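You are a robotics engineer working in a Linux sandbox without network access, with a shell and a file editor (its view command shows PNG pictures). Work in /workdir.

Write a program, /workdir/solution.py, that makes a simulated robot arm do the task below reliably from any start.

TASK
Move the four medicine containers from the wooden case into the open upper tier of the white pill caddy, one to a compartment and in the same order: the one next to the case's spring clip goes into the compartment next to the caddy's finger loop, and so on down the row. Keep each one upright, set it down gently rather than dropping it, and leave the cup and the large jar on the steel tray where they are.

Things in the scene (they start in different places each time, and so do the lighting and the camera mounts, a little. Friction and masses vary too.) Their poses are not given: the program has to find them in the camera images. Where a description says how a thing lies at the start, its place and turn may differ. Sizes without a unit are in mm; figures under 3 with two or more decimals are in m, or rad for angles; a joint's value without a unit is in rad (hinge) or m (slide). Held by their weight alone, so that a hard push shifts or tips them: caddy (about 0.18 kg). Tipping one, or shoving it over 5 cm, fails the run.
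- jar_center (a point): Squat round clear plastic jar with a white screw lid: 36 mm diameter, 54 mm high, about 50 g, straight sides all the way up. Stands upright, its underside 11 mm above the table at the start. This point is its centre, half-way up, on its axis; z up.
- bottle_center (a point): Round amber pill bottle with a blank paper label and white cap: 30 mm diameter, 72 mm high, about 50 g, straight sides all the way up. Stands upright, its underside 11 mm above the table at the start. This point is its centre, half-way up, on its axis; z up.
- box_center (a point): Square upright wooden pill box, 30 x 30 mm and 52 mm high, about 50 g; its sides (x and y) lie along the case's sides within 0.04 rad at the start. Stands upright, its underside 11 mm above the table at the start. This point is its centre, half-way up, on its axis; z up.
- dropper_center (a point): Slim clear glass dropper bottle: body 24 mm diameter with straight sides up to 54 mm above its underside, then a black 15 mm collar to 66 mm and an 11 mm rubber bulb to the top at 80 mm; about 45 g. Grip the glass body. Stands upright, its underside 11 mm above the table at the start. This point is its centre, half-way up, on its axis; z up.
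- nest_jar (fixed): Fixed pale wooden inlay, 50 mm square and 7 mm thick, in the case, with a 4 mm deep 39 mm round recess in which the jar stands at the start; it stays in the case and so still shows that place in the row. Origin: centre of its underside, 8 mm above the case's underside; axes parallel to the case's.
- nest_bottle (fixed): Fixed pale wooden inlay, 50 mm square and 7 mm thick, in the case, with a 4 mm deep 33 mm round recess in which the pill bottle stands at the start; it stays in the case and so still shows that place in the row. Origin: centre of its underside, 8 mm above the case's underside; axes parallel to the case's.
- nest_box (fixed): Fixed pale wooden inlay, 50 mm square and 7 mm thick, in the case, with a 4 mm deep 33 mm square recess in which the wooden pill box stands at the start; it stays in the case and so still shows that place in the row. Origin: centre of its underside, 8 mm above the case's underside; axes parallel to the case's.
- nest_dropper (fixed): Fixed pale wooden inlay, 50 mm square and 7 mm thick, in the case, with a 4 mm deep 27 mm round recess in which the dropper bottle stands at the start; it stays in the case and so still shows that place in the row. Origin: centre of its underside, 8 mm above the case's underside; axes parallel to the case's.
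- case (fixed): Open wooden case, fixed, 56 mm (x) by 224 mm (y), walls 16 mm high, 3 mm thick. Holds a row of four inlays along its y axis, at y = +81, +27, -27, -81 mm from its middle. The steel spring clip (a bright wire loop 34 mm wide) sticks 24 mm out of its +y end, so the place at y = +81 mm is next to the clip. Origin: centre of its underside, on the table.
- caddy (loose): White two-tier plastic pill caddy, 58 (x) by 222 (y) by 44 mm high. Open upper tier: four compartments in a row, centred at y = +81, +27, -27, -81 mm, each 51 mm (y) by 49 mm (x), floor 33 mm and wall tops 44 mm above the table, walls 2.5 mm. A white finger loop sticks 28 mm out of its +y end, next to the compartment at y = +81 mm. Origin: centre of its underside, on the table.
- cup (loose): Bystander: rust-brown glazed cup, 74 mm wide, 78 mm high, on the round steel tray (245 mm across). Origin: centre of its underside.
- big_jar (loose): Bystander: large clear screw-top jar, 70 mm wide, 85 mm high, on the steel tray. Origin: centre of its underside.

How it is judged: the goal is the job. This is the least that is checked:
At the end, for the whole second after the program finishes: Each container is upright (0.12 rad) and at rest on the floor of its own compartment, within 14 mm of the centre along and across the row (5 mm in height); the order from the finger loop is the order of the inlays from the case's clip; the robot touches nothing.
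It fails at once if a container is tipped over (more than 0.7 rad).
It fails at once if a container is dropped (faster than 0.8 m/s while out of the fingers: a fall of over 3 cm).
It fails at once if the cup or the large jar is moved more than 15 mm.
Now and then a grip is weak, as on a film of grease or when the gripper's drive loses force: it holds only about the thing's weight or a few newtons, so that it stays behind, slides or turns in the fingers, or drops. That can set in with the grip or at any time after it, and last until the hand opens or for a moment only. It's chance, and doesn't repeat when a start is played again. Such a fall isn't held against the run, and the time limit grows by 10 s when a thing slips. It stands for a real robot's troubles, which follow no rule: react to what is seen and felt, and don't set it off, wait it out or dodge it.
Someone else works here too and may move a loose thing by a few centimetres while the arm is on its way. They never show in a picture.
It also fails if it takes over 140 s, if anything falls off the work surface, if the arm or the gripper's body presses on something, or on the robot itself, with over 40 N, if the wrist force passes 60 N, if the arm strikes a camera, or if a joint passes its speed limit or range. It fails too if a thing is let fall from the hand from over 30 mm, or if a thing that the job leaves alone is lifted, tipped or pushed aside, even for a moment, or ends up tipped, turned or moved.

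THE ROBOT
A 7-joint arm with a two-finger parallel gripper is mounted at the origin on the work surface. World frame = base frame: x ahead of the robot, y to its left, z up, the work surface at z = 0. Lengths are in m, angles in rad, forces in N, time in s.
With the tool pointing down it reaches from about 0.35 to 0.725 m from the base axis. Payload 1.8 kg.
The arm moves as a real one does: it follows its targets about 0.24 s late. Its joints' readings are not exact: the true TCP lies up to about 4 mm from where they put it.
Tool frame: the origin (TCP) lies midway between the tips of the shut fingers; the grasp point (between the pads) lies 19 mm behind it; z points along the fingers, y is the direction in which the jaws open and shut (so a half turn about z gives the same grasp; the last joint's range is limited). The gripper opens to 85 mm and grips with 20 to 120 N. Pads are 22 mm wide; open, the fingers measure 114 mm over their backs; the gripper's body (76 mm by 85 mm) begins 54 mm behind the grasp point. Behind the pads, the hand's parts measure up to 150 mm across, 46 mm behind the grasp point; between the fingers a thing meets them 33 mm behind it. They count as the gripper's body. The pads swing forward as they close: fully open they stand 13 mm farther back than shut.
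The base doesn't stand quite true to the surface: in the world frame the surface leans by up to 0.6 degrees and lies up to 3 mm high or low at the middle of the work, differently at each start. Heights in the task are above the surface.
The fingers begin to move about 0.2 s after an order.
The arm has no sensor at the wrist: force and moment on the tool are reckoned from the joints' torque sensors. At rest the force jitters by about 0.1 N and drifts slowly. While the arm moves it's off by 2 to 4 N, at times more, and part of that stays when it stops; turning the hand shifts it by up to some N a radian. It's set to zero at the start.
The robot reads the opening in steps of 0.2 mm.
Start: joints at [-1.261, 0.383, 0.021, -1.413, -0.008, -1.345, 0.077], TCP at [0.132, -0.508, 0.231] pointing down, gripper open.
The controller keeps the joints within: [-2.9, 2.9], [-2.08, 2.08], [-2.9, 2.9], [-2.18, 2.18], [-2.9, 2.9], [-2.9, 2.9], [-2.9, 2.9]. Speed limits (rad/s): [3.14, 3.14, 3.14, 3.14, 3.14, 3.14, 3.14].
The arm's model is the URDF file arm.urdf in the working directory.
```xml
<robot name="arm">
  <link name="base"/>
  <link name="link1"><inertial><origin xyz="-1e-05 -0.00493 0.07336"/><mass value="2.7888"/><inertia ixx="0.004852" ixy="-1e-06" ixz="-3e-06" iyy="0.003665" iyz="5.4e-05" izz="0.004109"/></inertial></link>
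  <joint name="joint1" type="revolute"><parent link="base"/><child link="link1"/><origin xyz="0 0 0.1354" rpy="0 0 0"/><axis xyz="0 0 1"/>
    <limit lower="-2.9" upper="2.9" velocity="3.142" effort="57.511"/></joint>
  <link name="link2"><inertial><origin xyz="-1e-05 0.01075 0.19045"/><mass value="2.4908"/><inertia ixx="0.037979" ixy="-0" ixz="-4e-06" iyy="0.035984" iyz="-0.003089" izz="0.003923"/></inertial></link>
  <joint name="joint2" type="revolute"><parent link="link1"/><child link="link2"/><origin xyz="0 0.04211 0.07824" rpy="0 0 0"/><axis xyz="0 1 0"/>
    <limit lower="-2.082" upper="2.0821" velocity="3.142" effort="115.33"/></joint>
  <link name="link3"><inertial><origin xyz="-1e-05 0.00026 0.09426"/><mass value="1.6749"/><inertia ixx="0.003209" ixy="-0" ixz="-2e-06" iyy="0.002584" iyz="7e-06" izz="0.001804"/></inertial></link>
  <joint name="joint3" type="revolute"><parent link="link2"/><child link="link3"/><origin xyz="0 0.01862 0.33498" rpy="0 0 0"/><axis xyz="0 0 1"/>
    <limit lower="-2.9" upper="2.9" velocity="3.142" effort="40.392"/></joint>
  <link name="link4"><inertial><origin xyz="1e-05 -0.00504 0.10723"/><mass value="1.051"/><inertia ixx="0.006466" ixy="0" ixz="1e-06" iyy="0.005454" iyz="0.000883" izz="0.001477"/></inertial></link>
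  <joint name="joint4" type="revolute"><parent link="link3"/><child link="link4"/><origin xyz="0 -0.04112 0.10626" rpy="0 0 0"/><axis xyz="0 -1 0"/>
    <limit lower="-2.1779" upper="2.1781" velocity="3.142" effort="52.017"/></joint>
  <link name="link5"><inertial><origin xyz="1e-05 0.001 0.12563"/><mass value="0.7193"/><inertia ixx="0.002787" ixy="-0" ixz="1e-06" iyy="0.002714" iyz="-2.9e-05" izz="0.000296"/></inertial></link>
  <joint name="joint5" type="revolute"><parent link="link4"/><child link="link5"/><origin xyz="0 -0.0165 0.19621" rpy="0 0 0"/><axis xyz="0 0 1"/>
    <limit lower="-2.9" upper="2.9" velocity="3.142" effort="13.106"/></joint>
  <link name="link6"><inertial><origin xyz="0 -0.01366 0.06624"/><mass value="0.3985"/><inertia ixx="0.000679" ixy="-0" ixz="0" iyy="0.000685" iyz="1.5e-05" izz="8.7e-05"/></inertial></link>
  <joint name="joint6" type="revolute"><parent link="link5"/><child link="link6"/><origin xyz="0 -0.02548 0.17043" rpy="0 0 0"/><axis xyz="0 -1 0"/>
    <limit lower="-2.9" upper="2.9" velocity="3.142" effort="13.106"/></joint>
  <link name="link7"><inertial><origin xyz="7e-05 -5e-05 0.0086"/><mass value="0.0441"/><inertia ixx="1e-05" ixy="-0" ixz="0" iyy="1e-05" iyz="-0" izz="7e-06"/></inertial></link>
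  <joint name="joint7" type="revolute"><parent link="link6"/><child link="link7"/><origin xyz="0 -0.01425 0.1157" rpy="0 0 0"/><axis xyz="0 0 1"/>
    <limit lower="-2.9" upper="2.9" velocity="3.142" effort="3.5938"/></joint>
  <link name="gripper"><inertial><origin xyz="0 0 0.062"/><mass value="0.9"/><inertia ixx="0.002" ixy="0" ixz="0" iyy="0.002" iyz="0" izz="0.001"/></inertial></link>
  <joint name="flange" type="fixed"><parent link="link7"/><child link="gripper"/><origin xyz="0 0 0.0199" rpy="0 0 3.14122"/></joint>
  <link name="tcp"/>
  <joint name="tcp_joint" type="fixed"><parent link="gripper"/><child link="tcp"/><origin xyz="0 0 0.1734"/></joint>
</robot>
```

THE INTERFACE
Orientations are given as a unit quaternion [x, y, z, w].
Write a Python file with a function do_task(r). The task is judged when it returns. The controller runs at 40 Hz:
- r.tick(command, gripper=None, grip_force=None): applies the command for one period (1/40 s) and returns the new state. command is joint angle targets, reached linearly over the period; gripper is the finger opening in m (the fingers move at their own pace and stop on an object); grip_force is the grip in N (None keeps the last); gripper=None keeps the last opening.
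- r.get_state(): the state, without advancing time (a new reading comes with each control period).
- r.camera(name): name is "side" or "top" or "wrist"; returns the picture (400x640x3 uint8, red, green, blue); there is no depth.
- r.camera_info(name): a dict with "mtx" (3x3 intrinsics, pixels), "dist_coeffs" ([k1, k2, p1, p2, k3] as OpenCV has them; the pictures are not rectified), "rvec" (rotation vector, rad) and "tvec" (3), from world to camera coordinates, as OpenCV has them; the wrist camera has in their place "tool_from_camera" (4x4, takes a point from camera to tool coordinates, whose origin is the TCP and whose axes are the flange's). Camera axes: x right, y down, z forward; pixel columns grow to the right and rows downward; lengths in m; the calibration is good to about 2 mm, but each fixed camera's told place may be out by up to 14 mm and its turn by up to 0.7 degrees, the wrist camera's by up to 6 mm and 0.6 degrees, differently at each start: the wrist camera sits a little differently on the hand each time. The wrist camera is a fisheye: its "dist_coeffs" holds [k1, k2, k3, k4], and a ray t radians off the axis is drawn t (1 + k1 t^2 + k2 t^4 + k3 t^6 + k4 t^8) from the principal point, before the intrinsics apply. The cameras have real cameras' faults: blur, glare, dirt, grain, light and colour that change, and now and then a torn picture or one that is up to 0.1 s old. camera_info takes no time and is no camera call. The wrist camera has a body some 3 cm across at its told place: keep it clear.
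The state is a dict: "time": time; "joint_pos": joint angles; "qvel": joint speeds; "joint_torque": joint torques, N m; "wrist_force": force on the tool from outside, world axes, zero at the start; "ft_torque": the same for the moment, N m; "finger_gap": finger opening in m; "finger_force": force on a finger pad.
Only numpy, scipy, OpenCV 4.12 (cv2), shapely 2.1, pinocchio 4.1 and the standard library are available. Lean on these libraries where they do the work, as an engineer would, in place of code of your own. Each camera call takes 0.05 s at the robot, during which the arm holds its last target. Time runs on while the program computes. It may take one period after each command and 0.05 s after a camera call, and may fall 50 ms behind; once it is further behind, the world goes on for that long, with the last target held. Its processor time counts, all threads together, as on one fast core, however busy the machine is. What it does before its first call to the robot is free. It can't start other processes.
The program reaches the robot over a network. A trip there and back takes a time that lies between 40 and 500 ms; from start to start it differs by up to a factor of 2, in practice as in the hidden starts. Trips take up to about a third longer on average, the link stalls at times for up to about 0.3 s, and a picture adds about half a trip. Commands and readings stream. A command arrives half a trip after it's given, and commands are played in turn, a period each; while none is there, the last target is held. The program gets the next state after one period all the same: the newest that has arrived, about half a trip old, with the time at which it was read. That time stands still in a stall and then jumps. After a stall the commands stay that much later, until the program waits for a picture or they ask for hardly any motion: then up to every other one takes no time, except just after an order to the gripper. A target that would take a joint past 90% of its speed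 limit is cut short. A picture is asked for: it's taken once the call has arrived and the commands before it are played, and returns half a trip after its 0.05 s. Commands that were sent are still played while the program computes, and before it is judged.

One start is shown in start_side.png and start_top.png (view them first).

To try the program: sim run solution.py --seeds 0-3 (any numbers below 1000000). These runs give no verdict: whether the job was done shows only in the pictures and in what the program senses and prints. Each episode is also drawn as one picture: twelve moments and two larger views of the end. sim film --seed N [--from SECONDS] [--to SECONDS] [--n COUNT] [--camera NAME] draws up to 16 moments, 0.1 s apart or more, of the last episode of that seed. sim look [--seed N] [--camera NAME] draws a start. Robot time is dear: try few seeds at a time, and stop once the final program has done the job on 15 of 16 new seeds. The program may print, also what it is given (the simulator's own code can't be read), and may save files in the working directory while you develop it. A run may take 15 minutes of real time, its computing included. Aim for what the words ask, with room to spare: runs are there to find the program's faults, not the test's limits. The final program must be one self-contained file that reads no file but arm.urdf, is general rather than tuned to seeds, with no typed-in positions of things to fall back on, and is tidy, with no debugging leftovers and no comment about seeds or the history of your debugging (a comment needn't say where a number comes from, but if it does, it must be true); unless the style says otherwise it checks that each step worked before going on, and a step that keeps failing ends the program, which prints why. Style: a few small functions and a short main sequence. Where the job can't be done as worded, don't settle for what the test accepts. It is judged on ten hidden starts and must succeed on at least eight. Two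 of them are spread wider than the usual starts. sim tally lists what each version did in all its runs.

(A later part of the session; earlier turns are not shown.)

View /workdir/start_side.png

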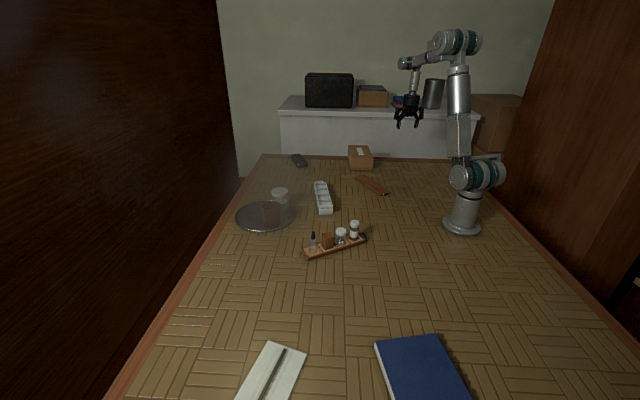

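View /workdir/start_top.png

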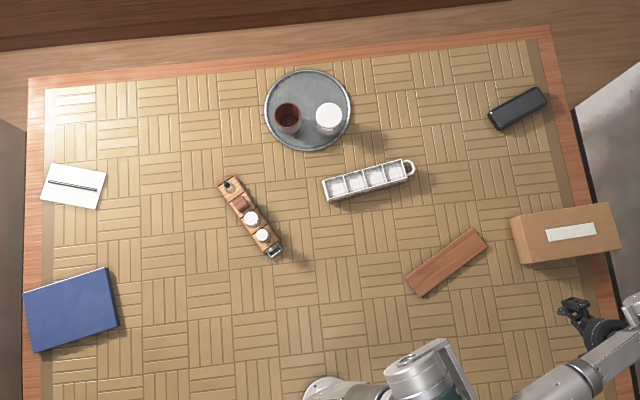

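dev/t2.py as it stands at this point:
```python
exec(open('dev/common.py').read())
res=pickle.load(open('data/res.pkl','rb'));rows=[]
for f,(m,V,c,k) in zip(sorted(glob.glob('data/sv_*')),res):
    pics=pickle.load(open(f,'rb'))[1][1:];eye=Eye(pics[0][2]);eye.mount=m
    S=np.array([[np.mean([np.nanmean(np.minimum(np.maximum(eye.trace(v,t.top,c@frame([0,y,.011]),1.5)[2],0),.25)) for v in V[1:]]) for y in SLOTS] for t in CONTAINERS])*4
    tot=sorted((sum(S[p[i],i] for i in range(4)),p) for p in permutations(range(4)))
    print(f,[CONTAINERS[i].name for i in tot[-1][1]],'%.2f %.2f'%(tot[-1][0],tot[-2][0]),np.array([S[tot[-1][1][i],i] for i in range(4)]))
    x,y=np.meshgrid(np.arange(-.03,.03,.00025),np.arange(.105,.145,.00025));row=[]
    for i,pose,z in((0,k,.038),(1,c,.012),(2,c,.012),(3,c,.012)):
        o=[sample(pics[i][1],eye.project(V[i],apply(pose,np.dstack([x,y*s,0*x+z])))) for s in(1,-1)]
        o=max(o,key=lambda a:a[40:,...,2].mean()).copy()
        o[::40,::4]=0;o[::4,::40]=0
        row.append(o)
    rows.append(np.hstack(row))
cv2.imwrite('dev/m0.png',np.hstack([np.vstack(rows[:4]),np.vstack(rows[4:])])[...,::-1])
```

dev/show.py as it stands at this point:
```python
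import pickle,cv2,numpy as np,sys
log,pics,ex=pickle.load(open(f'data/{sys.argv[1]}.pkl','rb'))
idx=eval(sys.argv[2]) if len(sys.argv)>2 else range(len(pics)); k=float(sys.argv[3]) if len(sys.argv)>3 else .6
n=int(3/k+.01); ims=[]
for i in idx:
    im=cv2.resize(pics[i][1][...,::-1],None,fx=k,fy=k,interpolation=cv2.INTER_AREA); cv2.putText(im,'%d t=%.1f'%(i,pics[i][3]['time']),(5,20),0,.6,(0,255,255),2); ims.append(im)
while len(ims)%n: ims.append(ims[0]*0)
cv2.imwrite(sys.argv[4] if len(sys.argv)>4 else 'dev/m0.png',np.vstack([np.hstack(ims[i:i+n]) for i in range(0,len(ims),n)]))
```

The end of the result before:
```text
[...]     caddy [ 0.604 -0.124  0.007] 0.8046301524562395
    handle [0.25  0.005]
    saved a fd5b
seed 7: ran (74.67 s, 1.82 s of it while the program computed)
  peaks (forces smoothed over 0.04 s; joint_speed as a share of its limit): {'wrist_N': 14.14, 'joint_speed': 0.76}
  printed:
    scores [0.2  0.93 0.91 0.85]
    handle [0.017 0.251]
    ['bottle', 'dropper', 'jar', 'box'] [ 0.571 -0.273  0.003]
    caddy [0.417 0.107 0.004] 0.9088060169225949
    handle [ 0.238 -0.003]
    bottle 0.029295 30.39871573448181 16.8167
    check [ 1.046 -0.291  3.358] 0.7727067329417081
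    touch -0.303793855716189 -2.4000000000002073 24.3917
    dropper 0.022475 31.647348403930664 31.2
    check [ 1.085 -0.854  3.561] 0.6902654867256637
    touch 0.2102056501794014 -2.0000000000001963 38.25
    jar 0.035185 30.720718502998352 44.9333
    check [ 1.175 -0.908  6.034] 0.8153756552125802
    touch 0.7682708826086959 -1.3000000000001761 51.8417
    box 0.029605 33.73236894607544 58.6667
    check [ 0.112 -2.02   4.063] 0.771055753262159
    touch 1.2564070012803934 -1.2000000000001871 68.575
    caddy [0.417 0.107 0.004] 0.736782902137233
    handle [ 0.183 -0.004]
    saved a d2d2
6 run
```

```bash
cd /workdir; cat > dev/force.py <<'E'
exec(open('dev/common.py').read())
log,pics,ex=pickle.load(open(f'data/{sys.argv[1]}.pkl','rb'))
t0,t1=float(sys.argv[2]),float(sys.argv[3]); st=int(sys.argv[4]) if len(sys.argv)>4 else 4
for q,g,s in [l for l in log if t0<l[2]['time']<t1][::st]: print('%.2f cmd %.1f z %.1f'%(s['time'],fk(q)[2,3]*1e3,fk(s['joint_pos'])[2,3]*1e3),s['wrist_force'],'%.1f %.1f'%(s['finger_gap']*1e3,s['finger_force']))
E
python3 dev/force.py a_f7d9 31.2 36.5 6; echo; python3 dev/force.py a_f7d9 19.3 22.5 4;echo; python3 dev/force.py a_6e39 22.2 26.5 6;  python3 dev/show.py a_1067 '[4,6,7,8,10,11,12,14,15,16,19,21]' .75
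```

View /workdir/dev/m0.png

```text
31.22 cmd 168.9 z 170.0 [ 1.56 -0.58  0.24] 0.0 0.0
31.37 cmd 157.1 z 170.0 [ 1.57 -0.66  0.37] 0.0 0.0
31.52 cmd 132.1 z 169.1 [ 1.06 -0.66  0.87] 0.0 0.0
31.67 cmd 103.0 z 158.4 [ 0.92 -0.66  0.67] 0.0 0.0
31.82 cmd 81.7 z 136.2 [ 0.78 -1.27  1.67] 0.0 0.0
31.97 cmd 74.6 z 110.3 [ 1.75 -0.68  1.24] 0.0 0.0
32.12 cmd 74.4 z 89.5 [ 1.01 -1.35  0.62] 0.0 0.0
32.27 cmd 74.4 z 79.3 [ 1.04 -0.84  1.06] 0.0 0.0
32.42 cmd 74.4 z 76.1 [ 0.68 -1.64  1.23] 0.0 0.0
32.77 cmd 74.1 z 74.6 [ 0.55 -1.51  1.52] 0.0 0.0
32.92 cmd 73.5 z 74.5 [ 0.77 -1.62  1.37] 0.0 0.0
33.08 cmd 72.9 z 74.2 [ 0.75 -1.56  1.44] 0.0 0.0
33.23 cmd 72.3 z 73.7 [ 1.33 -1.59  1.3 ] 0.0 0.0
33.38 cmd 71.7 z 73.1 [ 1.29 -1.36  1.34] 0.0 0.0
33.52 cmd 71.1 z 72.5 [ 1.3  -1.39  0.91] 0.0 0.0
33.67 cmd 70.5 z 71.9 [ 1.14 -1.57  0.78] 0.0 0.0
33.83 cmd 69.9 z 71.3 [ 1.54 -1.55  1.03] 0.0 0.0
33.98 cmd 69.3 z 70.7 [ 1.65 -1.41  1.29] 0.0 0.0
34.12 cmd 68.7 z 70.1 [ 1.81 -1.1   1.35] 0.0 0.0
34.27 cmd 68.1 z 69.5 [ 1.82 -1.02  1.45] 0.0 0.0
34.42 cmd 67.5 z 68.9 [ 1.77 -1.1   1.26] 0.0 0.0
34.58 cmd 66.9 z 68.3 [ 1.91 -1.18  1.24] 0.0 0.0
34.73 cmd 66.3 z 67.7 [ 1.52 -0.94  1.2 ] 0.0 0.0
34.88 cmd 65.7 z 67.1 [ 1.66 -0.97  1.41] 0.0 0.0
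35.02 cmd 65.5 z 66.5 [ 1.56 -1.01  1.32] 0.0 0.0
35.17 cmd 66.2 z 65.9 [ 1.64 -0.92  1.18] 0.0 0.0
35.33 cmd 66.8 z 65.7 [ 1.61 -1.06  1.1 ] 0.0 0.0
35.48 cmd 66.8 z 65.7 [ 1.63 -1.03  1.12] 0.0 0.0
35.62 cmd 66.8 z 65.7 [ 1.66 -1.06  1.09] 0.0 0.0
35.77 cmd 66.8 z 65.7 [ 1.69 -0.93  1.03] 12.1 0.0
35.92 cmd 66.8 z 65.7 [ 1.72 -0.83  0.97] 34.6 0.0
36.08 cmd 66.8 z 65.7 [ 1.82 -0.76  0.87] 40.0 0.0
36.23 cmd 67.0 z 65.7 [ 1.94 -0.63  0.77] 40.0 0.0
36.38 cmd 74.1 z 65.7 [ 1.94 -0.48  0.94] 40.0 0.0

19.43 cmd 57.2 z 57.7 [ 0.54 -0.66  1.58] 29.6 35.3
19.53 cmd 56.8 z 57.5 [ 0.72 -0.9   1.62] 29.6 35.3
19.63 cmd 56.4 z 57.4 [ 0.93 -0.79  1.71] 29.6 35.3
19.73 cmd 56.0 z 57.2 [ 1.01 -0.71  2.01] 29.6 35.3
19.83 cmd 55.6 z 56.9 [ 0.94 -0.78  1.82] 29.6 35.3
19.93 cmd 55.2 z 56.5 [ 0.88 -0.91  1.93] 29.6 35.3
20.03 cmd 54.8 z 56.2 [ 0.92 -0.93  1.85] 29.6 35.3
20.13 cmd 54.4 z 55.8 [ 0.92 -0.61  1.85] 29.6 35.3
20.23 cmd 54.0 z 55.4 [ 0.84 -0.72  1.79] 29.6 35.3
20.33 cmd 53.6 z 55.0 [ 0.63 -0.74  1.85] 29.6 35.3
20.43 cmd 53.2 z 54.6 [ 0.66 -0.93  1.8 ] 29.6 35.3
20.53 cmd 52.8 z 54.2 [ 0.9  -0.94  1.77] 29.6 35.3
20.63 cmd 52.4 z 53.8 [ 0.86 -0.99  2.33] 29.6 35.3
20.73 cmd 52.0 z 53.8 [ 0.7  -1.03  3.3 ] 29.6 35.4
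20.83 cmd 51.6 z 53.7 [ 0.63 -0.93  4.72] 29.6 35.6
20.93 cmd 51.3 z 53.7 [ 0.68 -0.83  6.25] 29.6 35.8
21.03 cmd 51.7 z 53.6 [ 0.62 -0.76  8.21] 29.6 36.1
21.13 cmd 52.6 z 53.6 [ 0.53 -1.13  9.41] 29.6 36.2
21.23 cmd 53.5 z 53.6 [ 0.48 -1.25  9.55] 29.6 36.2
21.33 cmd 53.7 z 53.6 [ 0.46 -1.19  9.61] 29.6 36.2
21.43 cmd 53.7 z 53.6 [ 0.5  -1.16  9.6 ] 29.6 36.2
21.53 cmd 53.7 z 53.6 [ 0.99 -1.1   9.33] 29.6 36.2
21.63 cmd 53.7 z 53.6 [ 1.09 -1.14  9.28] 29.6 36.2
21.73 cmd 53.7 z 52.3 [ 0.97 -0.84  1.76] 41.5 0.0
21.83 cmd 53.7 z 52.2 [ 1.51 -0.57  0.99] 46.0 0.0
21.93 cmd 53.7 z 52.4 [ 1.74 -0.76  0.83] 46.0 0.0
22.03 cmd 54.1 z 52.4 [ 1.82 -1.2   1.01] 46.0 0.0
22.13 cmd 58.4 z 52.4 [ 1.52 -0.79  0.8 ] 46.0 0.0
22.23 cmd 69.0 z 52.4 [ 1.83 -0.52  0.44] 46.0 0.0
22.33 cmd 85.7 z 52.4 [ 2.24 -0.35  0.7 ] 46.0 0.0
22.43 cmd 106.4 z 55.7 [ 1.96 -0.86 -0.08] 46.0 0.0

22.23 cmd 75.1 z 99.6 [4.13 0.62 1.11] 0.0 0.0
22.38 cmd 75.1 z 83.6 [3.87 1.38 1.01] 0.0 0.0
22.52 cmd 75.1 z 76.8 [3.33 0.98 1.21] 0.0 0.0
22.68 cmd 75.1 z 74.7 [3.57 0.99 0.88] 0.0 0.0
23.06 cmd 74.8 z 75.2 [3.76 1.07 0.65] 0.0 0.0
23.21 cmd 74.2 z 75.1 [3.71 1.04 0.77] 0.0 0.0
23.36 cmd 73.6 z 75.0 [3.54 0.9  0.86] 0.0 0.0
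23.51 cmd 73.0 z 74.6 [3.7  0.81 0.84] 0.0 0.0
23.66 cmd 72.4 z 74.2 [3.44 0.68 0.68] 0.0 0.0
23.81 cmd 71.8 z 73.8 [3.32 0.41 0.8 ] 0.0 0.0
23.96 cmd 71.2 z 73.4 [3.1  0.55 1.02] 0.0 0.0
24.11 cmd 70.6 z 73.0 [3.   0.5  1.02] 0.0 0.0
24.26 cmd 70.0 z 72.6 [2.91 0.42 1.18] 0.0 0.0
24.41 cmd 69.4 z 72.2 [2.92 0.6  1.28] 0.0 0.0
24.56 cmd 68.8 z 71.8 [2.97 0.56 1.07] 0.0 0.0
24.71 cmd 68.2 z 71.3 [2.89 0.77 1.39] 0.0 0.0
24.86 cmd 67.6 z 69.9 [2.98 0.41 0.96] 0.0 0.0
25.01 cmd 67.0 z 68.8 [2.62 0.44 1.  ] 0.0 0.0
25.16 cmd 66.4 z 68.0 [3.15 0.61 0.8 ] 0.0 0.0
25.31 cmd 66.2 z 67.3 [2.75 0.48 0.82] 0.0 0.0
25.46 cmd 67.0 z 66.6 [2.88 0.32 0.77] 0.0 0.0
25.61 cmd 67.6 z 66.4 [2.9  0.28 0.75] 0.0 0.0
25.76 cmd 67.6 z 66.4 [3.02 0.28 0.88] 0.0 0.0
25.91 cmd 67.6 z 66.4 [3.19 0.48 0.99] 0.0 0.0
26.06 cmd 67.6 z 66.4 [3.24 0.81 0.72] 9.6 0.0
26.21 cmd 67.6 z 66.4 [3.44 0.75 0.71] 32.1 0.0
26.36 cmd 67.6 z 66.4 [3.29 0.72 0.51] 40.0 0.0
```

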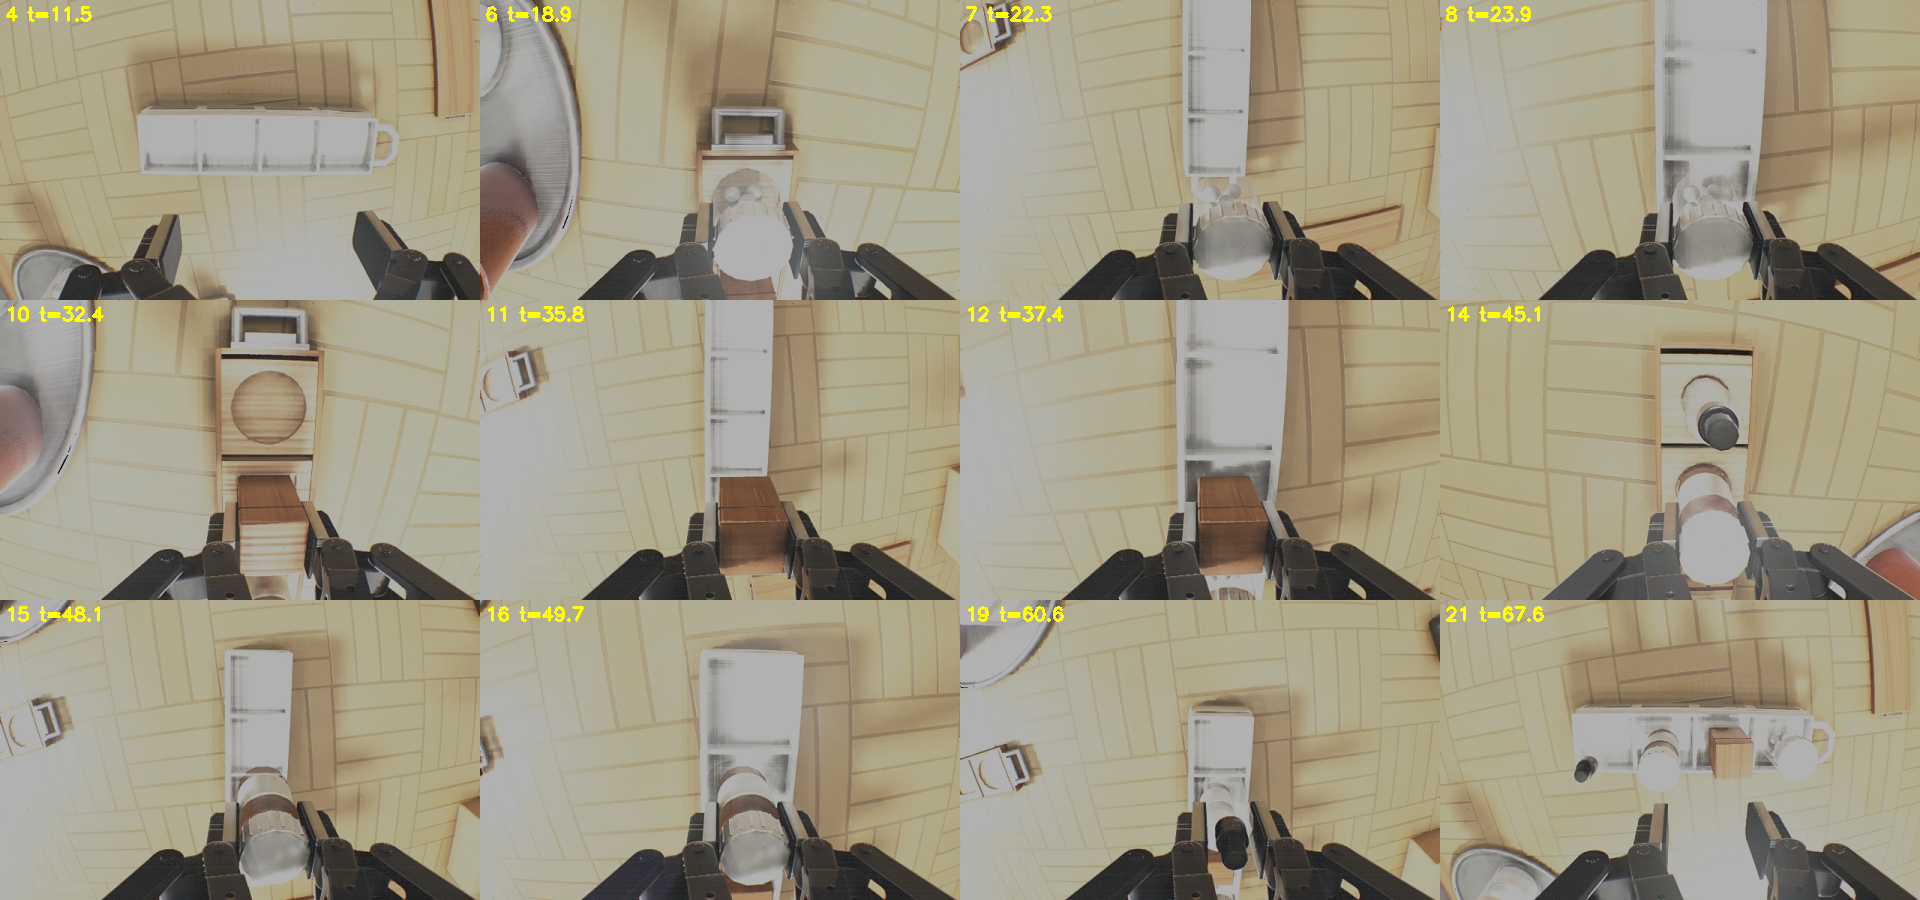

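```bash
cd /workdir; python3 dev/force.py a_f7d9 27.2 29.6 3; echo; python3 dev/force.py a_f7d9 41.5 43.8 3;echo; python3 dev/force.py a_6e39 17.3 20 3; echo; python3 dev/force.py a_f7cd 26.5 29.5 3; python3 dev/show.py a_f7d9 '[10,11,13,14,15,17,18,21]' .75 dev/a.png;python3 dev/show.py a_6e39 '[6,7,9,21]' .75 dev/b.png;python3 dev/show.py a_f7cd '[10,11,13,21]' .75 dev/c.png; python3 -c "
import cv2,numpy as np;cv2.imwrite('dev/m0.png',np.vstack([cv2.imread(f'dev/{c}.png') for c in 'abc']))"
```

View /workdir/dev/m0.png

```text
27.22 cmd 47.2 z 47.4 [-0.18 -1.93  1.29] 33.9 0.0
27.29 cmd 47.2 z 47.4 [-0.16 -1.83  7.13] 22.9 23.0
27.37 cmd 47.2 z 47.5 [-0.5  -2.05  1.28] 22.6 31.1
27.44 cmd 47.2 z 47.5 [-0.52 -1.96  3.34] 22.6 31.3
27.73 cmd 47.3 z 47.2 [-0.38 -2.26  1.11] 23.9 1.3
27.81 cmd 48.2 z 47.2 [-0.38 -2.24  1.06] 23.9 1.3
27.88 cmd 51.9 z 47.2 [-0.48 -2.27  1.03] 23.9 1.3
27.96 cmd 59.2 z 47.2 [-0.4  -2.27  1.1 ] 23.9 1.3
28.03 cmd 70.1 z 47.2 [-0.42 -2.27  1.23] 23.9 1.3
28.11 cmd 84.2 z 47.2 [ 0.45 -2.68  0.79] 23.9 1.3
28.18 cmd 100.2 z 48.3 [-0.69 -2.62 -2.02] 23.9 1.2
28.26 cmd 117.0 z 55.0 [-0.1  -2.48 -2.62] 23.9 0.8
28.33 cmd 133.1 z 65.9 [-0.   -2.89 -2.15] 23.6 0.4
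28.41 cmd 147.1 z 78.9 [-0.3  -2.94 -0.14] 14.0 0.0
28.48 cmd 158.1 z 93.0 [-0.95 -3.02 -0.88] 10.4 2.0
28.56 cmd 165.3 z 108.2 [-0.5  -2.43  0.67] 3.4 0.0
28.63 cmd 169.0 z 123.1 [-1.45 -2.38 -0.14] 0.0 0.0
28.71 cmd 170.0 z 136.6 [-0.92 -2.71 -0.33] 0.0 0.0
28.78 cmd 170.0 z 147.8 [-0.96 -3.31 -0.55] 0.0 0.0
28.86 cmd 170.0 z 156.2 [-0.51 -4.22 -0.66] 0.0 0.0
28.93 cmd 170.0 z 161.9 [-1.46 -3.26 -0.8 ] 0.0 0.0
29.01 cmd 170.0 z 165.3 [-1.13 -3.46 -1.26] 0.0 0.0
29.08 cmd 170.0 z 167.2 [-0.99 -3.61 -1.5 ] 0.0 0.0
29.16 cmd 170.0 z 168.3 [-1.17 -3.83 -1.27] 0.0 0.0
29.23 cmd 170.0 z 169.1 [-0.77 -3.58 -0.64] 0.0 0.0
29.31 cmd 170.0 z 170.3 [-1.12 -3.51 -0.35] 0.0 0.0
29.38 cmd 170.0 z 172.0 [-1.99 -4.63 -0.26] 0.0 0.0
29.46 cmd 170.0 z 172.9 [-1.64 -3.71 -0.29] 0.0 0.0
29.53 cmd 170.0 z 173.3 [-1.72 -5.07 -0.42] 0.0 0.0

41.52 cmd 41.3 z 41.4 [-0.37 -3.41  3.01] 40.0 0.0
41.59 cmd 41.3 z 41.4 [-0.29 -3.32  6.65] 29.3 33.1
41.67 cmd 41.3 z 41.5 [-0.29 -3.39  2.85] 29.3 30.9
41.74 cmd 41.3 z 41.5 [-0.27 -3.24  4.39] 29.3 30.9
42.03 cmd 41.4 z 41.3 [-0.28 -3.2   2.59] 29.6 15.6
42.11 cmd 43.1 z 41.4 [-0.29 -3.22  2.58] 29.6 15.5
42.18 cmd 47.8 z 41.3 [-0.41 -3.27  2.56] 29.6 15.5
42.26 cmd 56.3 z 41.4 [-0.33 -3.23  2.59] 29.6 15.5
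42.33 cmd 68.3 z 41.4 [-0.38 -3.24  2.57] 29.6 15.5
42.41 cmd 83.2 z 41.5 [ 0.83 -3.48  1.24] 29.6 15.5
42.48 cmd 99.9 z 44.4 [-0.88 -3.6  -1.34] 29.6 15.6
42.56 cmd 117.1 z 52.5 [-1.1  -3.11 -1.41] 29.6 15.5
42.63 cmd 133.3 z 64.0 [-1.94 -3.82 -0.95] 29.6 15.6
42.71 cmd 147.4 z 77.2 [-1.68 -3.33 -1.43] 29.6 15.5
42.78 cmd 158.2 z 92.0 [-0.33 -2.84 -1.13] 29.6 15.5
42.86 cmd 165.4 z 107.5 [-1.14 -2.7  -2.55] 29.6 15.5
42.93 cmd 169.0 z 122.7 [ 0.33 -3.95 -2.51] 29.6 15.5
43.01 cmd 170.0 z 136.3 [-0.43 -3.36 -2.41] 29.6 15.5
43.08 cmd 170.0 z 147.5 [-0.75 -3.25 -1.33] 29.6 15.5
43.16 cmd 170.0 z 155.9 [-1.13 -3.52 -2.59] 29.6 15.5
43.23 cmd 170.0 z 161.6 [-0.89 -3.45 -1.73] 29.6 15.5
43.31 cmd 170.0 z 165.1 [-0.51 -3.76 -2.28] 29.6 15.5
43.38 cmd 170.0 z 167.1 [-0.57 -3.46 -2.5 ] 29.6 15.5
43.46 cmd 170.0 z 168.3 [-0.78 -3.22 -2.65] 29.6 15.5
43.53 cmd 170.0 z 169.4 [-1.8  -3.15 -2.06] 29.6 15.5
43.61 cmd 170.0 z 171.4 [-1.88 -4.58 -1.86] 29.6 15.5
43.68 cmd 170.0 z 172.5 [-2.04 -5.07 -1.34] 29.6 15.5
43.76 cmd 170.0 z 172.7 [-2.44 -3.97 -0.59] 29.6 15.5

17.32 cmd 49.1 z 49.2 [1.84 0.62 1.33] 29.0 0.0
17.40 cmd 49.1 z 49.3 [1.63 0.5  5.5 ] 22.8 31.8
17.48 cmd 49.1 z 49.3 [2.46 0.83 4.65] 22.8 31.5
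17.55 cmd 49.1 z 49.4 [2.47 0.71 2.59] 22.8 31.4
17.87 cmd 49.5 z 49.1 [2.67 0.72 1.23] 23.9 2.5
17.94 cmd 52.1 z 49.1 [2.63 0.73 1.18] 23.9 2.5
18.02 cmd 58.0 z 49.1 [2.72 0.77 1.2 ] 23.9 2.5
18.09 cmd 67.7 z 49.1 [2.7  0.7  1.21] 23.9 2.5
18.17 cmd 80.6 z 49.0 [2.73 0.69 1.23] 23.9 2.5
18.24 cmd 95.9 z 49.4 [ 3.44  0.53 -0.33] 23.9 2.4
18.32 cmd 112.3 z 53.4 [ 3.3   0.22 -2.1 ] 23.9 2.1
18.39 cmd 128.5 z 62.0 [ 3.08 -0.66 -1.71] 23.9 1.2
18.47 cmd 143.2 z 73.3 [ 2.15  0.59 -1.51] 21.1 0.0
18.54 cmd 155.0 z 86.4 [ 2.09 -0.39 -1.3 ] 11.3 0.2
18.62 cmd 163.4 z 100.6 [ 1.3  -0.44 -2.44] 10.4 3.3
18.69 cmd 168.2 z 115.6 [ 0.44  0.01 -1.19] 5.7 0.0
18.77 cmd 169.9 z 129.8 [1.05 0.88 0.13] 0.0 0.0
18.84 cmd 170.0 z 142.2 [ 0.96  1.04 -0.31] 0.0 0.0
18.92 cmd 170.0 z 152.0 [ 1.26 -0.01  0.21] 0.0 0.0
18.99 cmd 170.0 z 159.1 [ 1.77 -0.03  0.07] 0.0 0.0
19.07 cmd 170.0 z 163.6 [ 1.81 -0.24 -0.25] 0.0 0.0
19.14 cmd 170.0 z 166.3 [ 1.59 -0.14 -0.68] 0.0 0.0
19.22 cmd 170.0 z 168.1 [ 1.48  0.03 -1.61] 0.0 0.0
19.29 cmd 170.0 z 170.8 [ 0.61  1.42 -0.34] 0.0 0.0
19.37 cmd 170.0 z 171.5 [0.53 0.27 0.71] 0.0 0.0
19.44 cmd 170.0 z 171.8 [0.14 1.82 0.39] 0.0 0.0
19.52 cmd 170.0 z 172.1 [1.53 2.83 0.58] 0.0 0.0
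19.59 cmd 170.0 z 172.4 [ 0.97  3.21 -0.64] 0.0 0.0
19.67 cmd 170.0 z 172.7 [1.39 2.15 0.5 ] 0.0 0.0
19.74 cmd 170.0 z 172.9 [ 0.26  1.45 -0.36] 0.0 0.0
19.82 cmd 170.0 z 173.2 [1.08 1.96 0.07] 0.0 0.0
19.89 cmd 170.0 z 173.3 [2.01 2.75 1.32] 0.0 0.0
19.97 cmd 170.0 z 173.5 [ 2.5   1.66 -0.03] 0.0 0.0

26.51 cmd 51.9 z 52.0 [ 0.24 -0.29 -1.16] 31.5 0.0
26.58 cmd 51.9 z 52.3 [-0.12 -0.15 -0.31] 22.3 31.6
26.66 cmd 51.9 z 52.2 [0.11 0.14 1.16] 22.3 31.7
26.73 cmd 51.9 z 52.2 [ 0.13 -0.36  0.37] 22.3 31.7
26.99 cmd 52.1 z 52.2 [ 0.22 -0.42  0.36] 22.3 31.7
27.07 cmd 53.8 z 52.2 [ 0.17 -0.5   0.31] 22.3 31.7
27.14 cmd 58.8 z 52.2 [ 0.22 -0.47  0.23] 22.3 31.7
27.22 cmd 67.5 z 52.2 [ 0.24 -0.6   0.26] 22.3 31.7
27.29 cmd 79.7 z 52.2 [ 1.11 -0.66 -0.18] 22.3 31.7
27.37 cmd 94.6 z 52.3 [ 2.4  -1.31 -2.92] 22.3 31.5
27.44 cmd 111.0 z 55.8 [ 0.01 -0.05 -5.26] 22.3 30.9
27.52 cmd 127.3 z 65.0 [-1.91 -0.95 -4.95] 22.5 29.8
27.59 cmd 142.2 z 77.4 [-0.12 -0.49 -5.15] 22.9 18.6
27.67 cmd 154.5 z 91.2 [-0.32 -2.36 -4.56] 22.9 18.1
27.74 cmd 163.2 z 105.8 [ 0.6  -1.74 -4.69] 22.9 18.1
27.82 cmd 168.1 z 120.6 [-0.9  -2.36 -3.78] 22.9 18.1
27.89 cmd 169.9 z 134.3 [ 0.01 -3.16 -2.59] 22.9 18.1
27.97 cmd 170.0 z 145.8 [-0.55 -2.42 -2.22] 22.9 18.1
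28.04 cmd 170.0 z 154.7 [-0.91 -1.66 -2.81] 22.9 18.1
28.12 cmd 170.0 z 160.9 [-1.25 -1.77 -3.11] 22.9 18.1
28.19 cmd 170.0 z 164.6 [-0.67 -1.33 -3.07] 22.9 18.1
28.27 cmd 170.0 z 166.9 [-0.73 -2.25 -3.3 ] 22.9 18.1
28.34 cmd 170.0 z 168.4 [-0.68 -2.37 -4.05] 22.9 18.1
28.42 cmd 170.0 z 171.8 [-0.37 -2.51 -2.38] 22.9 18.1
28.49 cmd 170.0 z 173.6 [-1.5  -3.86 -2.13] 22.9 18.1
28.57 cmd 170.0 z 173.6 [ 0.14 -2.93 -2.65] 22.9 18.1
28.64 cmd 170.0 z 173.5 [ 0.48 -2.34 -2.37] 22.9 18.1
28.72 cmd 170.0 z 173.2 [-0.7  -1.12 -2.8 ] 22.9 18.1
28.79 cmd 170.0 z 173.3 [ 0.54 -1.99 -1.97] 22.9 18.1
28.87 cmd 170.0 z 173.3 [ 0.1  -1.6  -2.98] 22.9 18.1
28.94 cmd 170.0 z 173.1 [ 0.08 -1.86 -2.5 ] 22.9 18.1
29.02 cmd 170.0 z 172.9 [ 0.64  0.87 -1.84] 22.9 18.1
29.09 cmd 170.0 z 172.6 [-0.75 -0.19 -2.74] 22.9 18.1
29.17 cmd 170.0 z 172.9 [-0.14  0.87 -2.56] 22.9 18.1
29.24 cmd 170.0 z 172.7 [-1.69  0.11 -2.71] 22.9 18.1
29.32 cmd 170.0 z 172.3 [-2.59 -0.69 -2.13] 22.9 18.1
29.39 cmd 170.0 z 171.9 [-1.54 -1.85 -1.56] 22.9 18.1
29.47 cmd 170.0 z 171.2 [-1.1  -1.07 -1.83] 22.9 18.1
```

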